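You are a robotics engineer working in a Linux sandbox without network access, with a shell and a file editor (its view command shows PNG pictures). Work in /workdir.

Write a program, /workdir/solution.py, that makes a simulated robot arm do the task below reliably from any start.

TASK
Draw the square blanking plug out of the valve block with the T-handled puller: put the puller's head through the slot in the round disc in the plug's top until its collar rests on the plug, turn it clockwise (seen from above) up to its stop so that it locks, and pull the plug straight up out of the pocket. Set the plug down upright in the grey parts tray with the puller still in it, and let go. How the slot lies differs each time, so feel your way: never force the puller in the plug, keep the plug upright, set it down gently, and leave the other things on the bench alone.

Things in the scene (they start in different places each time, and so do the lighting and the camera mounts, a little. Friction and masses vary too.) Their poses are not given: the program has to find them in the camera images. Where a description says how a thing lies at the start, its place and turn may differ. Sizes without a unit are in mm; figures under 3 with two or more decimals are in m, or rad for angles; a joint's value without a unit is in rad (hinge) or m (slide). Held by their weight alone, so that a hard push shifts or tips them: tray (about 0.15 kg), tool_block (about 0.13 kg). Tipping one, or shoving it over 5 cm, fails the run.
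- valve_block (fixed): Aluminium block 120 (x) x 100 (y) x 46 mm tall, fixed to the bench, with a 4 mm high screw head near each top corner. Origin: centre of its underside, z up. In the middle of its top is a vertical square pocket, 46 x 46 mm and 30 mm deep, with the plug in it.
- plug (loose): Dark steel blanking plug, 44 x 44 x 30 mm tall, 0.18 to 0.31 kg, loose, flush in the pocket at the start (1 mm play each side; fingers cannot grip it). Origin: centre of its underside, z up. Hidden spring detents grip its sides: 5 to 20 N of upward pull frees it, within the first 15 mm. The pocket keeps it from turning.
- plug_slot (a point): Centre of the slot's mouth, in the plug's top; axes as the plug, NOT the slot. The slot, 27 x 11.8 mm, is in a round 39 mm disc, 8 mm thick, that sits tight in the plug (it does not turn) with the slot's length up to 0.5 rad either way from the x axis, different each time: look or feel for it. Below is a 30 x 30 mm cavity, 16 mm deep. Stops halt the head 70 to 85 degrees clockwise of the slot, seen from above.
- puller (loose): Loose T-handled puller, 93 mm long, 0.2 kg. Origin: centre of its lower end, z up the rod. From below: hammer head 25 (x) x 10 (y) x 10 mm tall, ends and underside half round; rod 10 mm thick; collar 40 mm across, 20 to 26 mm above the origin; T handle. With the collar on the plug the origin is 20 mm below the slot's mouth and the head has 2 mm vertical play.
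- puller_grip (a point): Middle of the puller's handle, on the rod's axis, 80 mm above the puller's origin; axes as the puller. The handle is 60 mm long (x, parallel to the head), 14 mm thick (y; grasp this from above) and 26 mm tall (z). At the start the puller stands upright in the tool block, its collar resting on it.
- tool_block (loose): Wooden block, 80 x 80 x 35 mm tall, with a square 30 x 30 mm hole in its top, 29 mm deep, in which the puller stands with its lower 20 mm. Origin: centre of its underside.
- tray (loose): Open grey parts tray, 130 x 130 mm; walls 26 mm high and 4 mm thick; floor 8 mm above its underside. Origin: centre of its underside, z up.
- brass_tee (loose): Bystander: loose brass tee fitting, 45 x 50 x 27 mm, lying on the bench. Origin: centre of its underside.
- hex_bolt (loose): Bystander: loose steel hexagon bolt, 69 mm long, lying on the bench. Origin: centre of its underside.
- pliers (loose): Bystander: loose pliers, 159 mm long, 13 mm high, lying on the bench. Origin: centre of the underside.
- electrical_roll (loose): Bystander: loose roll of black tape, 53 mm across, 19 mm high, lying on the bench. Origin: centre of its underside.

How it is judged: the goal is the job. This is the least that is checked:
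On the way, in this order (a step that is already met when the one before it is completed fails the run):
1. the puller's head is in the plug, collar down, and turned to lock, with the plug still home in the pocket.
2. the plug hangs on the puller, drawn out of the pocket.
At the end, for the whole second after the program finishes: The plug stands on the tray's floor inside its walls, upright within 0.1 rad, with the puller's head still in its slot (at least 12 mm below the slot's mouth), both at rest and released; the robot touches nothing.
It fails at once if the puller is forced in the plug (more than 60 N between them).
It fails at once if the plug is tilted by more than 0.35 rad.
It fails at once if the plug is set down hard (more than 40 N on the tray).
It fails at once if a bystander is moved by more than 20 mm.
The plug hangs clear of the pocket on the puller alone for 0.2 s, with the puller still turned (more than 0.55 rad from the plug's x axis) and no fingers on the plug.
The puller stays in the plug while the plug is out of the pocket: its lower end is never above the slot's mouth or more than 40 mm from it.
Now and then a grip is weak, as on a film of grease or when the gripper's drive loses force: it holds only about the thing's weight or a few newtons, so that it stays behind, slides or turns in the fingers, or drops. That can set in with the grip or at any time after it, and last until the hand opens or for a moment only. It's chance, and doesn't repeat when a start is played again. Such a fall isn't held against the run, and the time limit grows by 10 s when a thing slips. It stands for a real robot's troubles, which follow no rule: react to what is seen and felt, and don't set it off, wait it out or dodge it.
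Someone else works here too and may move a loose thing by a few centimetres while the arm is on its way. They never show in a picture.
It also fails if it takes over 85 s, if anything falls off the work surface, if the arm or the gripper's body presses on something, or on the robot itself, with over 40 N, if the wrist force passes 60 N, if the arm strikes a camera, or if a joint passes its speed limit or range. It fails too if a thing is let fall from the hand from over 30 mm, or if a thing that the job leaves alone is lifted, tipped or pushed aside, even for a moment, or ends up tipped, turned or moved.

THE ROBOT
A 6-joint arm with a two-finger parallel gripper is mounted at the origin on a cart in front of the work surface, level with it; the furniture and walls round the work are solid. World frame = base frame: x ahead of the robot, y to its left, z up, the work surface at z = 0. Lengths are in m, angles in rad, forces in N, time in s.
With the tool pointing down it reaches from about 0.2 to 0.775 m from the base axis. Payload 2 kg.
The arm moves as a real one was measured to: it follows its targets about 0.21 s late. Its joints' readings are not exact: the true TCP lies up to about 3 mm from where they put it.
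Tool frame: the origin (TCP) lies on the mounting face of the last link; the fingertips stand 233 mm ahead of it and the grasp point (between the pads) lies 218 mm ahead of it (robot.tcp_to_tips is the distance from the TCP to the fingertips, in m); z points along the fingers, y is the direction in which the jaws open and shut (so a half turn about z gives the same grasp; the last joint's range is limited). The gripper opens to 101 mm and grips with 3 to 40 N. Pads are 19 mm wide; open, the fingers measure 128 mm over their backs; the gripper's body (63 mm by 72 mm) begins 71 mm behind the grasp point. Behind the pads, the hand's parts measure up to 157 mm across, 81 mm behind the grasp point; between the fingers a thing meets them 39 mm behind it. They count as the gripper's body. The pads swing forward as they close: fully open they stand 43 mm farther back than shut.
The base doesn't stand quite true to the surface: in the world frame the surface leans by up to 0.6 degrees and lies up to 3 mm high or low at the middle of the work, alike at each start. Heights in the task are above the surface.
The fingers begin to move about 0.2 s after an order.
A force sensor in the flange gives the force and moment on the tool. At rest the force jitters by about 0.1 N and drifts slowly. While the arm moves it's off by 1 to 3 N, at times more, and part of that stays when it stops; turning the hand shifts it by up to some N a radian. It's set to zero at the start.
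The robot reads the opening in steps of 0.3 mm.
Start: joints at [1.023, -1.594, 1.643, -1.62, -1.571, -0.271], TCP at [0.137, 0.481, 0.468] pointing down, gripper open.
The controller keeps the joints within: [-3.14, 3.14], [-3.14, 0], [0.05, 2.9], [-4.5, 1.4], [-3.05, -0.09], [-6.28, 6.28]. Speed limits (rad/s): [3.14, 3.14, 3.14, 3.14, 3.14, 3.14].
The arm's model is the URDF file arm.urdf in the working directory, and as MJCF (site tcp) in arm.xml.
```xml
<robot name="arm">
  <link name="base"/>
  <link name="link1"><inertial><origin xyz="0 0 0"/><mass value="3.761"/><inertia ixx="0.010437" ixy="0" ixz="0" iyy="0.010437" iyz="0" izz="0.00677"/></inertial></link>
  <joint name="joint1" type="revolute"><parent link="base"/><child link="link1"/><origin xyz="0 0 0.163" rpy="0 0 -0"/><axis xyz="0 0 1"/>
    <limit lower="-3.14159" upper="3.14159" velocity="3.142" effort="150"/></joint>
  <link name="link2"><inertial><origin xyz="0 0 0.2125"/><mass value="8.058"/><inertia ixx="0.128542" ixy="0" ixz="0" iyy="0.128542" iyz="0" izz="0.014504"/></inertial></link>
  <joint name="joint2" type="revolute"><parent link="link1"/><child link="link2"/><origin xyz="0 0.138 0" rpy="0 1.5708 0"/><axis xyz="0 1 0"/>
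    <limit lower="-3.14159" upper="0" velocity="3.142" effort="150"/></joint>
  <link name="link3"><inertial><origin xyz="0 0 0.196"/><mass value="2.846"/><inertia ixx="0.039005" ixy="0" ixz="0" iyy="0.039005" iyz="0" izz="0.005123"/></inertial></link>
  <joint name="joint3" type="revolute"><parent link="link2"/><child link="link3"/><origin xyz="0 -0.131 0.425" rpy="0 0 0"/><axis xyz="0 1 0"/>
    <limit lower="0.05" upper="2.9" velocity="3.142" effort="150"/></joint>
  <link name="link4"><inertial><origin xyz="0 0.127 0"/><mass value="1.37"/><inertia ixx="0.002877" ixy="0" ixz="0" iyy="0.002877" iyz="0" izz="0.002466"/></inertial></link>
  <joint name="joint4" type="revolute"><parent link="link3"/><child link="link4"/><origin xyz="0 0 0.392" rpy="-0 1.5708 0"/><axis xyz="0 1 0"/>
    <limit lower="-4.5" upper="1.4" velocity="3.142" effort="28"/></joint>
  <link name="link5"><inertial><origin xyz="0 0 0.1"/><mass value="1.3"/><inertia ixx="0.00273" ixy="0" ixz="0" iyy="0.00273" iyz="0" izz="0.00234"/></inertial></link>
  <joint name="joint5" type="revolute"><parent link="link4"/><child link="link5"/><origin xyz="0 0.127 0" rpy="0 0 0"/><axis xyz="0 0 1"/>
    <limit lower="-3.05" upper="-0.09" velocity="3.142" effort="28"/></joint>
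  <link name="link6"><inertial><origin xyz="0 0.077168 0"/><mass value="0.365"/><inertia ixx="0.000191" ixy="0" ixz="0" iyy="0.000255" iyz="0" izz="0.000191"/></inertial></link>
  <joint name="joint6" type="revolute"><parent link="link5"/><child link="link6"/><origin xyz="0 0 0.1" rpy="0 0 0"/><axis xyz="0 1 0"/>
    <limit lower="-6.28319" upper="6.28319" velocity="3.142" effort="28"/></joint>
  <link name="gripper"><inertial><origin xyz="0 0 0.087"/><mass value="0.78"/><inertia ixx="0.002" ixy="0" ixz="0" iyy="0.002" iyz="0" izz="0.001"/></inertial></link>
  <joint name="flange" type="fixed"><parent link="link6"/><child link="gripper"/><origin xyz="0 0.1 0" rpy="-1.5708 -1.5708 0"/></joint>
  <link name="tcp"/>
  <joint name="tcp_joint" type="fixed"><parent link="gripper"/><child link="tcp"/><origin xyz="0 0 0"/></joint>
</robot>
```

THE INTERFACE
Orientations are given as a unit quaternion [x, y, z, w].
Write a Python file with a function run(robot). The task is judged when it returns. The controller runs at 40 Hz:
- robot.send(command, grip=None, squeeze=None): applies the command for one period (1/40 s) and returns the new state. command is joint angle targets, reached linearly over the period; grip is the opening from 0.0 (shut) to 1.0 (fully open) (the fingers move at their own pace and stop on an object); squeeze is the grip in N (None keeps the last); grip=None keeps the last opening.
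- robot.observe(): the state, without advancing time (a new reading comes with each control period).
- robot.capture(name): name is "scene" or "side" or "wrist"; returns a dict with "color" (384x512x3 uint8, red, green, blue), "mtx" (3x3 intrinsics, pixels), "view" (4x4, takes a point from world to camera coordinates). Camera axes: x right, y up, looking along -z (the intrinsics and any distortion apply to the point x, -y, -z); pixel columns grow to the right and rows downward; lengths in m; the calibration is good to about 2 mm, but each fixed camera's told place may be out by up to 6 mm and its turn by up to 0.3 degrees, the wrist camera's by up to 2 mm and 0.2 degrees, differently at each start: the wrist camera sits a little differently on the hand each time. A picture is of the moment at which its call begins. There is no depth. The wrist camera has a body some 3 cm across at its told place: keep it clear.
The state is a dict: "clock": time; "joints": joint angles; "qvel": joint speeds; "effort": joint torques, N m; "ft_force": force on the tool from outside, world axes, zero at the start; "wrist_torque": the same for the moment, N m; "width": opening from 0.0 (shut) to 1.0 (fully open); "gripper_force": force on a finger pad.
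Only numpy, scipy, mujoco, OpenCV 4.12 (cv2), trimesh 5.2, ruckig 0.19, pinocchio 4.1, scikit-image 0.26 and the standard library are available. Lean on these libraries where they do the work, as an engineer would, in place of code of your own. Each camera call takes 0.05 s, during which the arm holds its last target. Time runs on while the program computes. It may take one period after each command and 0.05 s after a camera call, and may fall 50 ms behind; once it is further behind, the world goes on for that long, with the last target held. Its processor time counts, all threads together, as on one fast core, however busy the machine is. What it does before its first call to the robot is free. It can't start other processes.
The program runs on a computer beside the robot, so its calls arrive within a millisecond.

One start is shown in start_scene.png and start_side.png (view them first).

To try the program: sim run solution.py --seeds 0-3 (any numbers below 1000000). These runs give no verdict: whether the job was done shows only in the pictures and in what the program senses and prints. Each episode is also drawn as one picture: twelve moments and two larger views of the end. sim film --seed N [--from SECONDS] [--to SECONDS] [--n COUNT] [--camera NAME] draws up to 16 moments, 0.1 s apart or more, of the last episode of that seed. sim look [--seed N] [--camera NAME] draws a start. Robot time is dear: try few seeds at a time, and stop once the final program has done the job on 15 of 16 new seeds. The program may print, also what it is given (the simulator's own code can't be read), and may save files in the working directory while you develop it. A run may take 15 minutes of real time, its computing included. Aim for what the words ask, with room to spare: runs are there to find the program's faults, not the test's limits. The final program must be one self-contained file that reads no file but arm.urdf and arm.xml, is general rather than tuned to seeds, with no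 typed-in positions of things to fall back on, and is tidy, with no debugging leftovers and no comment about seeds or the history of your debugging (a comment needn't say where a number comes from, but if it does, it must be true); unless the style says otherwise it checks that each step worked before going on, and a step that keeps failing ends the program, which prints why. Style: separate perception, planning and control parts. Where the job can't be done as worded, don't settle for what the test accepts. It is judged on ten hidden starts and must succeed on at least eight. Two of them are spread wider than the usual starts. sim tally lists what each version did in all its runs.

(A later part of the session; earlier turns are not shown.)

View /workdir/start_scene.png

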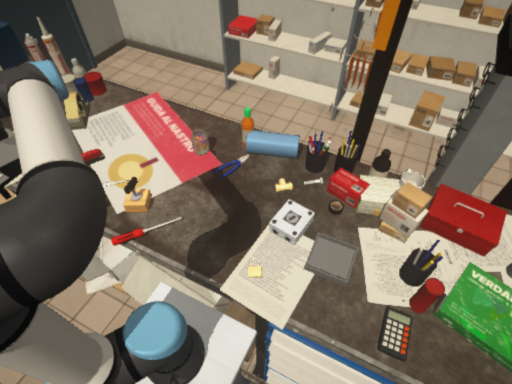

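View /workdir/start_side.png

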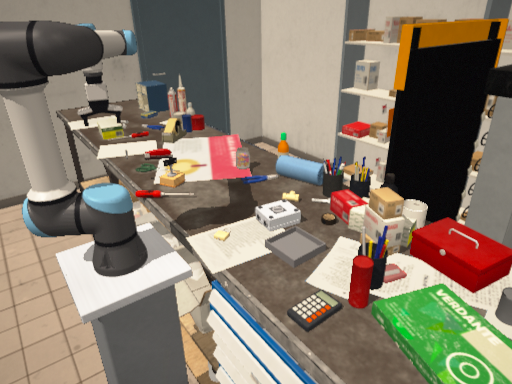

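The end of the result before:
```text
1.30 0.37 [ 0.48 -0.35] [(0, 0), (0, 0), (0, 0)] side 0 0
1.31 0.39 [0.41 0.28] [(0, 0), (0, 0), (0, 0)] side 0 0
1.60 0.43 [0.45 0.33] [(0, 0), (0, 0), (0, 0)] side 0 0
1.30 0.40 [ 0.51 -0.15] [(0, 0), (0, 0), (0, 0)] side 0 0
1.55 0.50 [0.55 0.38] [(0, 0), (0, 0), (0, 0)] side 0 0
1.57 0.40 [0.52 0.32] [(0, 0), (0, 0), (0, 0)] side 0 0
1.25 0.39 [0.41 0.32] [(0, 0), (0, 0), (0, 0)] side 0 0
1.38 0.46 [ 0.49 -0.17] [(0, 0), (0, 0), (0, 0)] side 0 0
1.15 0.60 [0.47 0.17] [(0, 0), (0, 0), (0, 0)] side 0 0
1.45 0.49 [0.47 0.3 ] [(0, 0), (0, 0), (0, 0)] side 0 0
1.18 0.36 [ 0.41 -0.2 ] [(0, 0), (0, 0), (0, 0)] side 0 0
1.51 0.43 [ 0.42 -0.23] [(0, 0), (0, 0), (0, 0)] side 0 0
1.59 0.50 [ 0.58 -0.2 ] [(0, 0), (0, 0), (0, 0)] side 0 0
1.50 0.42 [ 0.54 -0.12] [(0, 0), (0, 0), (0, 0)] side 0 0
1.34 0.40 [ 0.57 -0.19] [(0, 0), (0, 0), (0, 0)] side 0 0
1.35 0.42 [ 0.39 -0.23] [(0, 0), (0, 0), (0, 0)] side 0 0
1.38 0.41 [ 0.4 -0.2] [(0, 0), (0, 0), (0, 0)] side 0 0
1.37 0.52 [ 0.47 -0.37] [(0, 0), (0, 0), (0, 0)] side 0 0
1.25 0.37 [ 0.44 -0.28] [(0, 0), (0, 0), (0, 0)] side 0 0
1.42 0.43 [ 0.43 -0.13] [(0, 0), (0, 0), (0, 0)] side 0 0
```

```bash
cd /workdir; sim run solution.py --seeds 1000-1007
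```

```text
seed 1000: ran (36.78 s, 2.08 s of it while the program computed)
  peaks (forces smoothed over 0.04 s; joint_speed as a share of its limit): {'wrist_N': 11.61, 'joint_speed': 0.5}; upsets: ['tray was moved 30 mm at 1.1 s']
  printed:
    Done: the plug stands in the tray with the puller in it.
seed 1001: ran (43.22 s, 2.19 s of it while the program computed)
  peaks (forces smoothed over 0.04 s; joint_speed as a share of its limit): {'wrist_N': 12.48, 'joint_speed': 0.7}; upsets: ['tray was moved 31 mm at 34.3 s']
  printed:
    At 13.2 s the grip on the puller is weak.
    Done: the plug stands in the tray with the puller in it.
seed 1002: ran (36.79 s, 2.14 s of it while the program computed)
  peaks (forces smoothed over 0.04 s; joint_speed as a share of its limit): {'wrist_N': 11.39, 'joint_speed': 0.6}
  printed:
    Done: the plug stands in the tray with the puller in it.
seed 1003: ran (36.52 s, 2.07 s of it while the program computed)
  peaks (forces smoothed over 0.04 s; joint_speed as a share of its limit): {'wrist_N': 11.77, 'joint_speed': 0.58}; upsets: ['tray was moved 34 mm at 2.2 s']
  printed:
    Done: the plug stands in the tray with the puller in it.
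seed 1004: ran (36.93 s, 2.08 s of it while the program computed)
  peaks (forces smoothed over 0.04 s; joint_speed as a share of its limit): {'wrist_N': 11.35, 'joint_speed': 0.51}; upsets: ['tray was moved 32 mm at 1.5 s']
  printed:
    Done: the plug stands in the tray with the puller in it.
seed 1005: ran (36.72 s, 2.47 s of it while the program computed)
  peaks (forces smoothed over 0.04 s; joint_speed as a share of its limit): {'wrist_N': 11.71, 'joint_speed': 0.55}
  printed:
    Done: the plug stands in the tray with the puller in it.
seed 1006: ran (42.9 s, 2.08 s of it while the program computed)
  peaks (forces smoothed over 0.04 s; joint_speed as a share of its limit): {'wrist_N': 12.6, 'joint_speed': 0.51}; upsets: ['tray was moved 27 mm at 1.6 s']
  printed:
    At 12.9 s the grip on the puller is weak.
    Done: the plug stands in the tray with the puller in it.
seed 1007: ran (36.28 s, 2.01 s of it while the program computed)
  peaks (forces smoothed over 0.04 s; joint_speed as a share of its limit): {'wrist_N': 11.76, 'joint_speed': 0.5}; upsets: ['tray was moved 19 mm at 1.5 s']
  printed:
    Done: the plug stands in the tray with the puller in it.
seed 1000 drawn, picture: /workdir/pics/film_55_1000.png
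seed 1001 drawn, picture: /workdir/pics/film_55_1001.png
seed 1002 drawn, picture: /workdir/pics/film_55_1002.png
seed 1003 drawn, picture: /workdir/pics/film_55_1003.png
seed 1004 drawn, picture: /workdir/pics/film_55_1004.png
seed 1005 drawn, picture: /workdir/pics/film_55_1005.png
seed 1006 drawn, picture: /workdir/pics/film_55_1006.png
seed 1007 drawn, picture: /workdir/pics/film_55_1007.png
8 run
```

```bash
cd /workdir; sim run solution.py --seeds 1008-1015; python3 - <<'E'
import cv2,glob,numpy as np
fs=sorted(glob.glob('pics/film_*_10[01][0-9].png'),key=lambda f:f[-8:])
for b in (0,8):
    ims=[cv2.resize(cv2.imread(f)[675:],None,fx=.8,fy=.8,interpolation=cv2.INTER_AREA) for f in fs[b:b+8]]
    cv2.imwrite('pics/ends%d.png'%b,np.vstack([np.hstack(ims[i:i+2]) for i in range(0,8,2)]))
E
```

View /workdir/pics/ends0.png

View /workdir/pics/ends8.png

```text
seed 1008: ran (36.38 s, 2.23 s of it while the program computed)
  peaks (forces smoothed over 0.04 s; joint_speed as a share of its limit): {'wrist_N': 11.7, 'joint_speed': 0.54}; upsets: ['tray was moved 19 mm at 2.2 s']
  printed:
    Done: the plug stands in the tray with the puller in it.
seed 1009: ran (36.43 s, 2.45 s of it while the program computed)
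  peaks (forces smoothed over 0.04 s; joint_speed as a share of its limit): {'wrist_N': 12.01, 'joint_speed': 0.67}; upsets: ['tray was moved 32 mm at 27.2 s']
  printed:
    Done: the plug stands in the tray with the puller in it.
seed 1010: ran (37.04 s, 2.32 s of it while the program computed)
  peaks (forces smoothed over 0.04 s; joint_speed as a share of its limit): {'wrist_N': 11.75, 'joint_speed': 0.5}
  printed:
    Done: the plug stands in the tray with the puller in it.
seed 1011: ran (37.16 s, 2.33 s of it while the program computed)
  peaks (forces smoothed over 0.04 s; joint_speed as a share of its limit): {'wrist_N': 11.56, 'joint_speed': 0.51}; upsets: ['tray was moved 32 mm at 27.7 s']
  printed:
    Done: the plug stands in the tray with the puller in it.
seed 1012: ran (35.85 s, 2.3 s of it while the program computed)
  peaks (forces smoothed over 0.04 s; joint_speed as a share of its limit): {'wrist_N': 11.6, 'joint_speed': 0.5}
  printed:
    Done: the plug stands in the tray with the puller in it.
seed 1013: ran (36.37 s, 2.24 s of it while the program computed)
  peaks (forces smoothed over 0.04 s; joint_speed as a share of its limit): {'wrist_N': 11.66, 'joint_speed': 0.69}; upsets: ['tray was moved 30 mm at 27.1 s']
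  printed:
    Done: the plug stands in the tray with the puller in it.
seed 1014: ran (36.02 s, 2.14 s of it while the program computed)
  peaks (forces smoothed over 0.04 s; joint_speed as a share of its limit): {'wrist_N': 11.68, 'joint_speed': 0.69}
  printed:
    Done: the plug stands in the tray with the puller in it.
seed 1015: ran (36.34 s, 2.17 s of it while the program computed)
  peaks (forces smoothed over 0.04 s; joint_speed as a share of its limit): {'wrist_N': 11.88, 'joint_speed': 0.67}; upsets: ['tray was moved 29 mm at 27.1 s']
  printed:
    Done: the plug stands in the tray with the puller in it.
seed 1008 drawn, picture: /workdir/pics/film_63_1008.png
seed 1009 drawn, picture: /workdir/pics/film_63_1009.png
seed 1010 drawn, picture: /workdir/pics/film_63_1010.png
seed 1011 drawn, picture: /workdir/pics/film_63_1011.png
seed 1012 drawn, picture: /workdir/pics/film_63_1012.png
seed 1013 drawn, picture: /workdir/pics/film_63_1013.png
seed 1014 drawn, picture: /workdir/pics/film_63_1014.png
seed 1015 drawn, picture: /workdir/pics/film_63_1015.png
8 run
```

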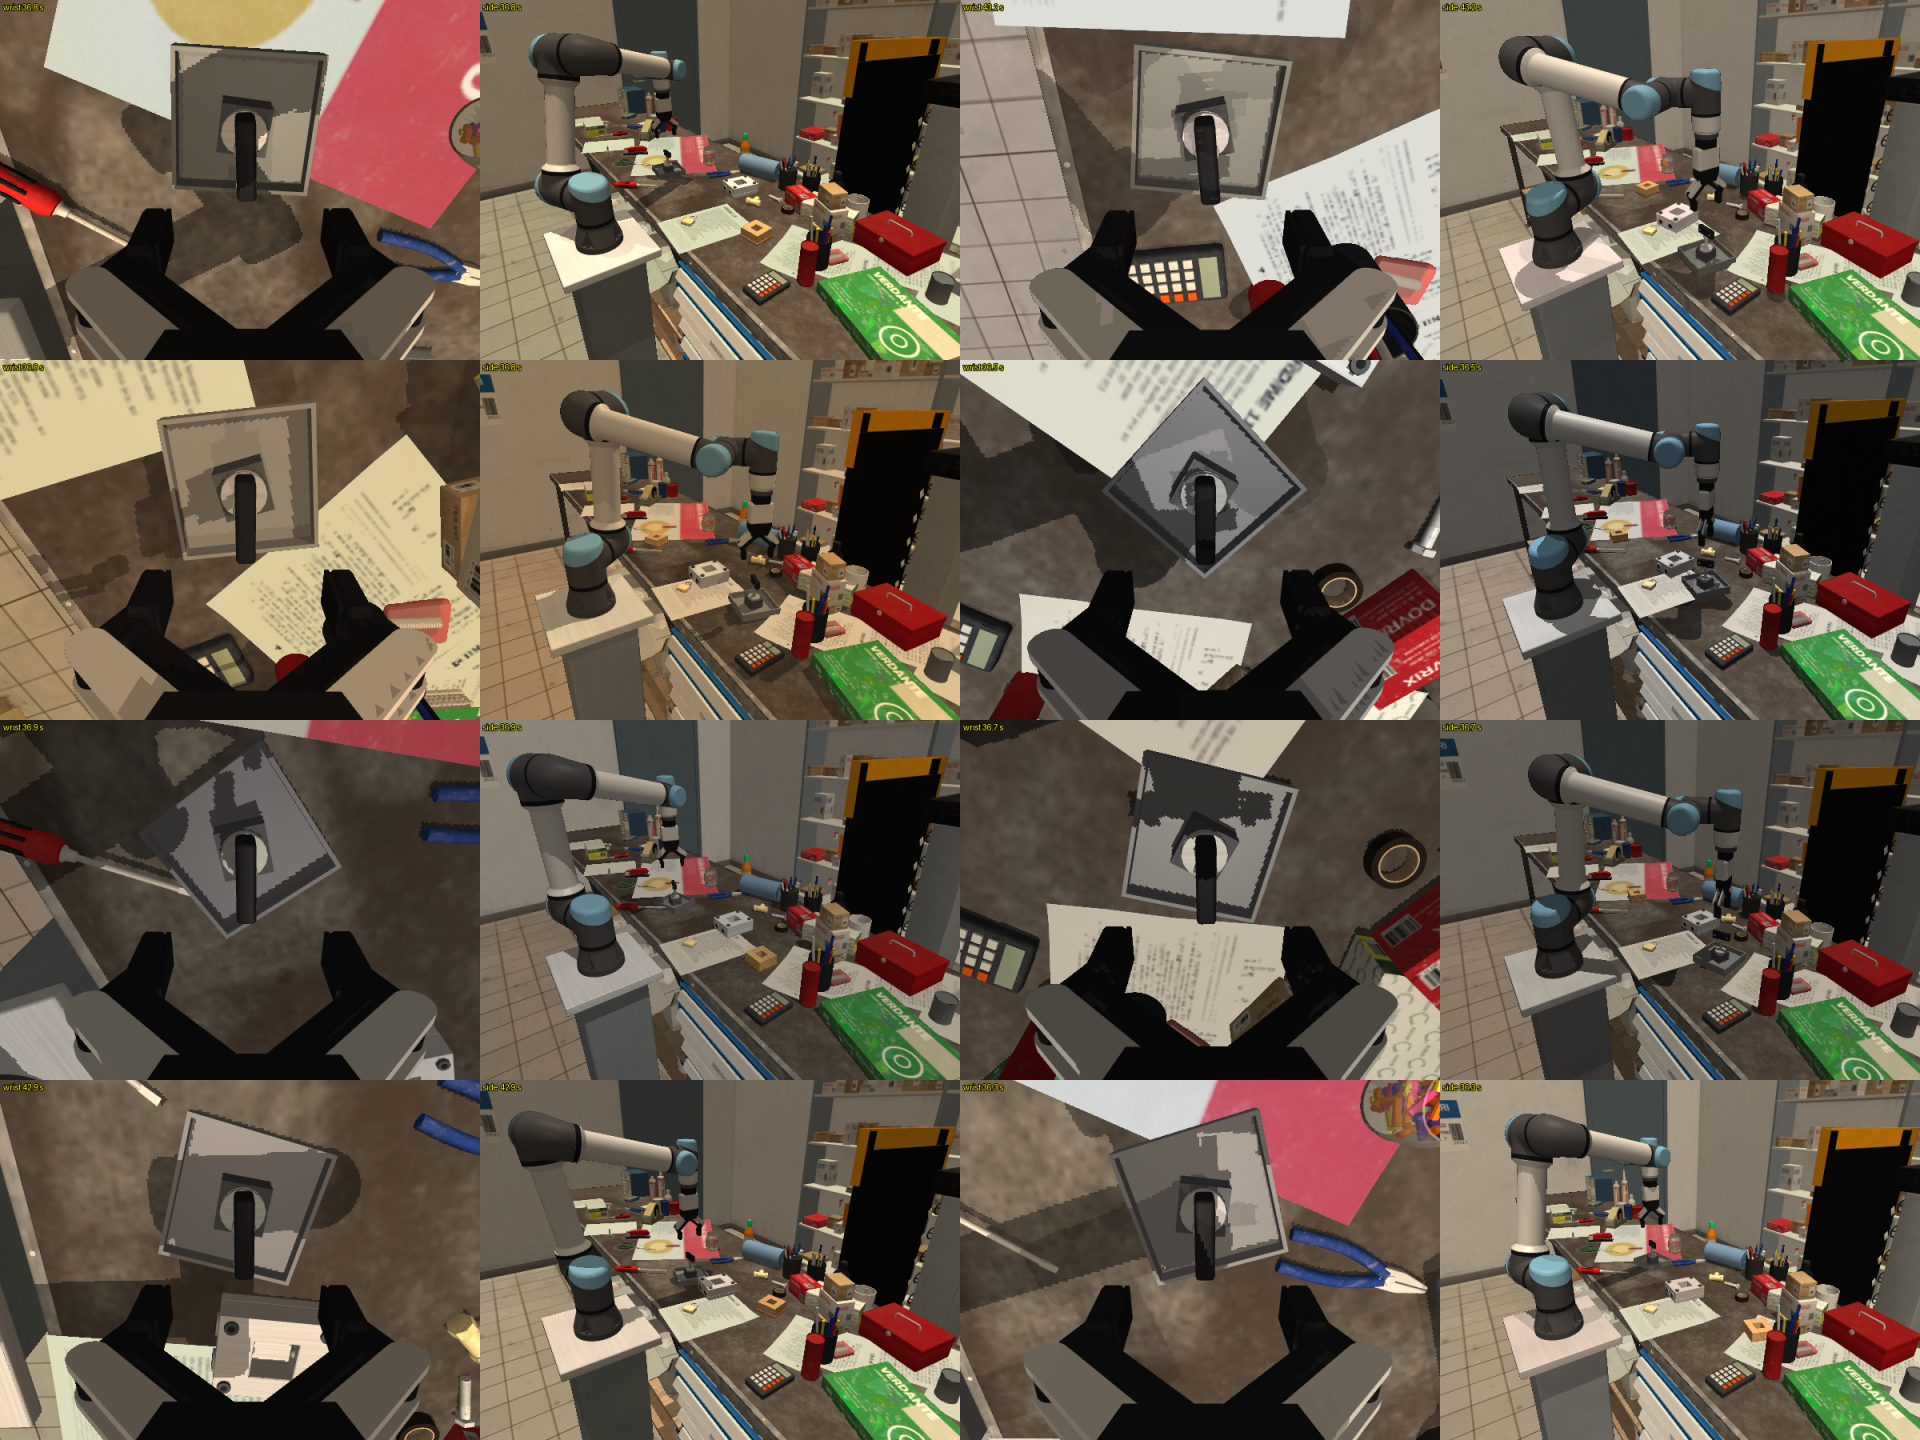

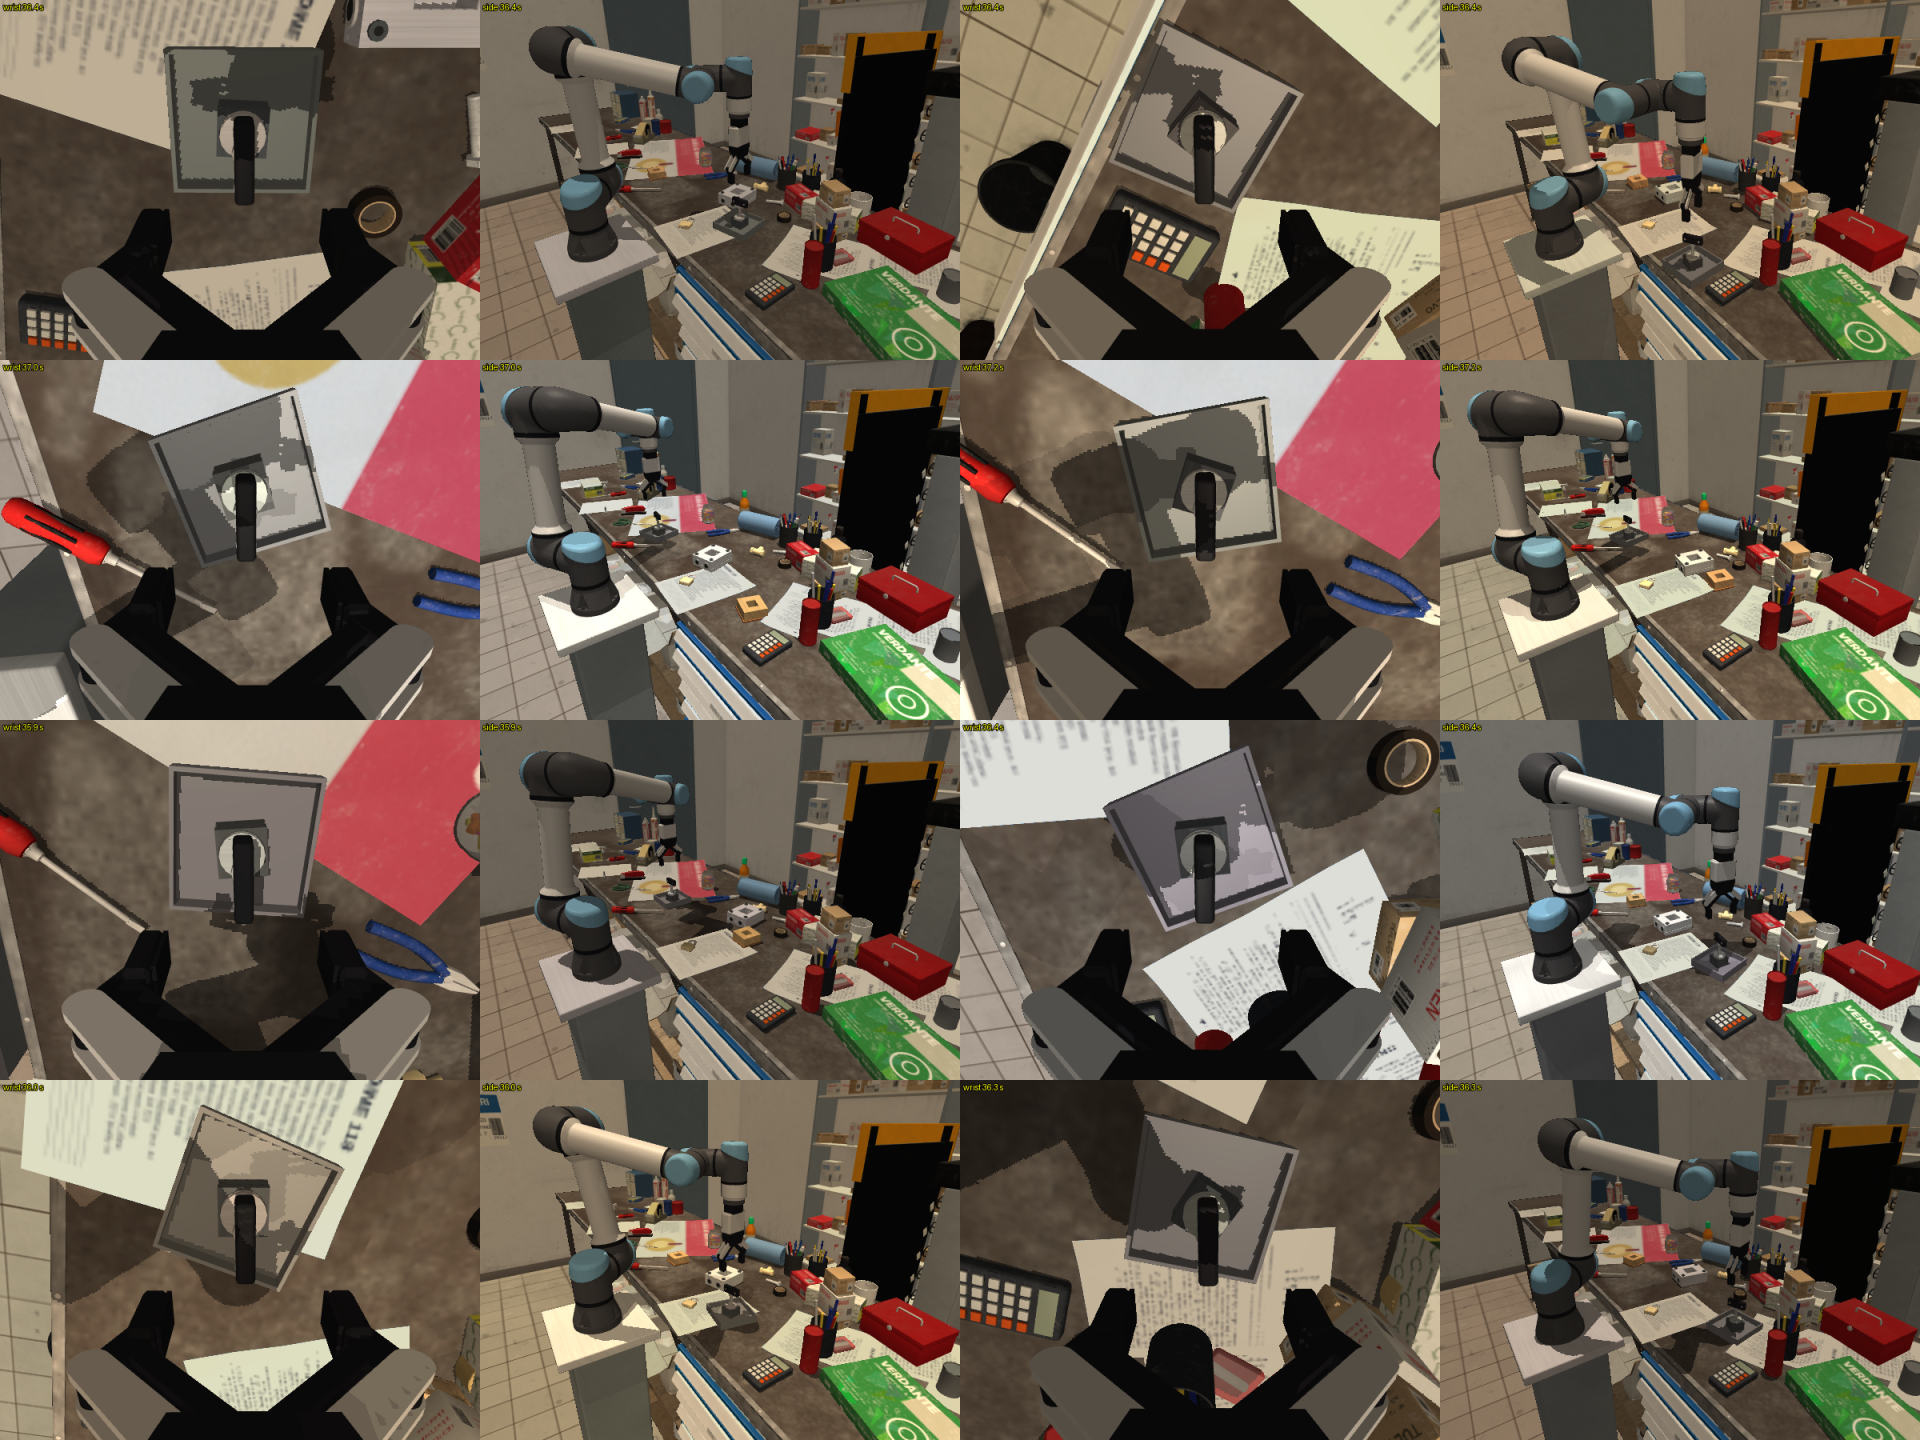

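```bash
cd /workdir; sim tally | cut -c1-200 | tail -40; python3 - <<'E'
import ast,re
s=open('solution.py').read(); t=ast.parse(s)
names={n.name for n in ast.walk(t) if isinstance(n,(ast.FunctionDef,ast.ClassDef))}|{n.id for n in ast.walk(t) if isinstance(n,ast.Name) and n.id.isupper()}
print('unused:',[n for n in names if len(re.findall(r'\b'+n+r'\b',s))<2], 'lines',s.count('\n'))
E
grep -n -i -E "seed|debug|pickle|open\(['\"]" solution.py
```

```text
version 1, dev/dump.py: 20 runs, on seeds 0-19; peak wrist force 0 N, highest fall 0 mm, largest shift of a thing to be left alone 0 mm
version 2, dev/explore.py: 3 runs, on seeds 0-2; peak wrist force 2 N, highest fall 0 mm, largest shift of a thing to be left alone 0 mm
version 3, dev/exp2.py: 1 runs, on seeds 0; peak wrist force 14 N, highest fall 0 mm, largest shift of a thing to be left alone 0 mm
version 4, dev/rec.py: 12 runs, on seeds 0-11; peak wrist force 14 N, highest fall 0 mm, largest shift of a thing to be left alone 0 mm
version 5, dev/inject.py: 11 runs, on seeds 1-2,4-5; peak wrist force 17 N, highest fall 40 mm, largest shift of a thing to be left alone 0 mm
version 6, solution.py as it stands: 16 runs, on seeds 1000-1015; peak wrist force 13 N, highest fall 0 mm, largest shift of a thing to be left alone 0 mm
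unused: [] lines 1123
```

```bash
cd /workdir; grep -E "^\s*(def|class) " solution.py | sed 's/(.*//' | sort | uniq -d; wc -l solution.py; grep -n "^# [A-Z]\|^# ---- " solution.py; sed -n '/^# ---- Exact poses/,/^class Cameras/p' solution.py
```

```text
    def __init__
1123 solution.py
20:# The things and the robot, as the task describes them
94:# Perception
147:# ---- Outlines: points on a thing's visible edges, in its own frame --------------------
149:# Outlines run anticlockwise. `sign` is +1 for a dark inside, -1 for a bright one, 0 for either.
285:# ---- Matching outlines to pictures ----------------------------------------------------
351:# ---- Rough places, from a fixed camera ------------------------------------------------
447:# ---- Exact poses, from the wrist camera -----------------------------------------------
555:# Control
745:# Plan
# ---- Exact poses, from the wrist camera -----------------------------------------------

def find_valve(picture, guess):
    match = search_pose(valve_outline, [picture], guess, square_grid(0.018, 0.0012), steps(0.24, 0.02, YAW))
    fit = fit_pose(valve_outline, [picture], match.pose, make_pose(0.005, 0.005, 0.005, 0.05))
    return fit.pose if fit.support > 0.65 else None


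def calibrate_on_valve(pictures, guess):
    """The valve's pose and the error in the wrist camera's told place, from several turns of the hand."""
    spread = make_pose(0.005, 0.005, 0.005, 0.05)
    fit = fit_pose(valve_outline, pictures, guess, spread, mount_spread=0.003, reaches=(10, 7, 5, 3, 2, 1.5))
    return fit if fit.support > 0.65 else None


def find_slot(pictures, valve):
    match = search_pose(slot_outline, pictures, valve, np.zeros((1, 6)), steps(SLOT_RANGE + 0.1, 0.02, YAW))
    fit = fit_pose(slot_outline, pictures, match.pose, make_pose(2e-4, 2e-4, 0, 0.05), reaches=(2, 1.5))
    return fit.pose if fit.support > 0.5 else None


def find_puller(picture, guess, reach, turn_reach):
    """The standing puller, near a guess of its pose."""
    match = search_pose(puller_outline, [picture], guess, square_grid(reach, 0.0015), steps(turn_reach, 0.08, YAW))
    fit = fit_pose(puller_outline, [picture], match.pose, make_pose(0.005, 0.005, 0.002, 0.1))
    return fit.pose if fit.support > 0.7 else None


def hanging(handle, yaw=0.0, pitch=0.0, roll=0.0):
    """The pose of a puller that is turned so, with the middle of its handle at a given point."""
    pose = make_pose(*handle, yaw, pitch, roll)
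    return pose - HANDLE_Z * make_pose(*rotation(pose)[:, 2])


def find_held_puller(picture, guess):
    """The puller's pose in the hand, where it can slide and swing between the pads."""
    def refined(pose, roll_spread):
        spread = make_pose(0.002, 0.0005 + HANDLE_Z * roll_spread, 0.002, 0.01, 0.01, roll_spread)
        return fit_pose(held_outline, [picture], pose, spread, reaches=(2, 1.5, 1))

    fits = [refined(guess, 0.0)]
    if fits[-1].support < 0.7:
        swings = np.array([hanging((0, 0, -0.01), pitch=pitch) for pitch in np.linspace(-0.3, 0.3, 17)])
        slides = combined(steps(0.012, 0.0006, X), steps(0.018, 0.001, Z))
        fits.append(refined(search_pose(held_outline, [picture], np.zeros(6), slides, swings).pose, 0.0))
    if fits[-1].support < 0.7:
        handle = placed(HANDLE_Z * Z[:3], fits[-1].pose)
        swings = np.array([hanging(handle, 0, pitch, roll) for pitch in np.linspace(-0.3, 0.3, 17)
                           for roll in np.linspace(-0.2, 0.2, 17)])
        slides = combined(combined(steps(0.002, 0.001, X), steps(0.001, 0.001, Y)), steps(0.002, 0.002, Z))
        fits.append(refined(search_pose(held_outline, [picture], np.zeros(6), slides, swings).pose, 0.02))
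    best = max(fits, key=lambda fit: fit.support)
    return best.pose if best.support > 0.65 else None


def find_lying_puller(picture, place):
    """The puller lying on its collar's rim and the flat of its handle, round a place on a level face."""
    slope = np.arctan2(COLLAR_RADIUS - HANDLE_HALF[1], HANDLE_Z + HANDLE_HALF[2] - COLLAR_TOP)
    height = HANDLE_HALF[1] + HANDLE_HALF[2] * np.sin(slope)
    turns = np.array([hanging((0, 0, height), yaw, 0, np.pi / 2 + slope) for yaw in np.arange(-np.pi, np.pi, 0.1)])
    match = search_pose(profile_outline, [picture.halved()], make_pose(*place[:3]), square_grid(0.17, 0.004), turns)
    return refine_lying_puller(picture, match.pose)


def refine_lying_puller(picture, guess):
    match = search_pose(profile_outline, [picture], guess, square_grid(0.007, 0.001), steps(0.12, 0.02, YAW))
    fit = fit_pose(profile_outline, [picture], match.pose, make_pose(0.005, 0.005, 0.002, 0.05))
    return fit.pose if fit.support > 0.55 else None


def sees_plug(picture, puller):
    """Whether the plug is on the end of the puller."""
    guess = make_pose(*placed(np.array([0, 0, COLLAR_LOW - HEAD_PLAY]), puller), puller[3])
    match = search_pose(plug_outline, [picture], guess, square_grid(0.003, 0.0006), steps(np.pi / 4, 0.04, YAW))
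    return match.support > 0.45


def find_tray(picture, guess):
    match = search_pose(tray_outline, [picture], guess, square_grid(0.06, 0.002), steps(0.4, 0.04, YAW))
    fit = fit_pose(tray_outline, [picture], match.pose, make_pose(0.005, 0.005, 0.003, 0.05))
    return fit.pose if fit.support > 0.45 else None


class Cameras:
```

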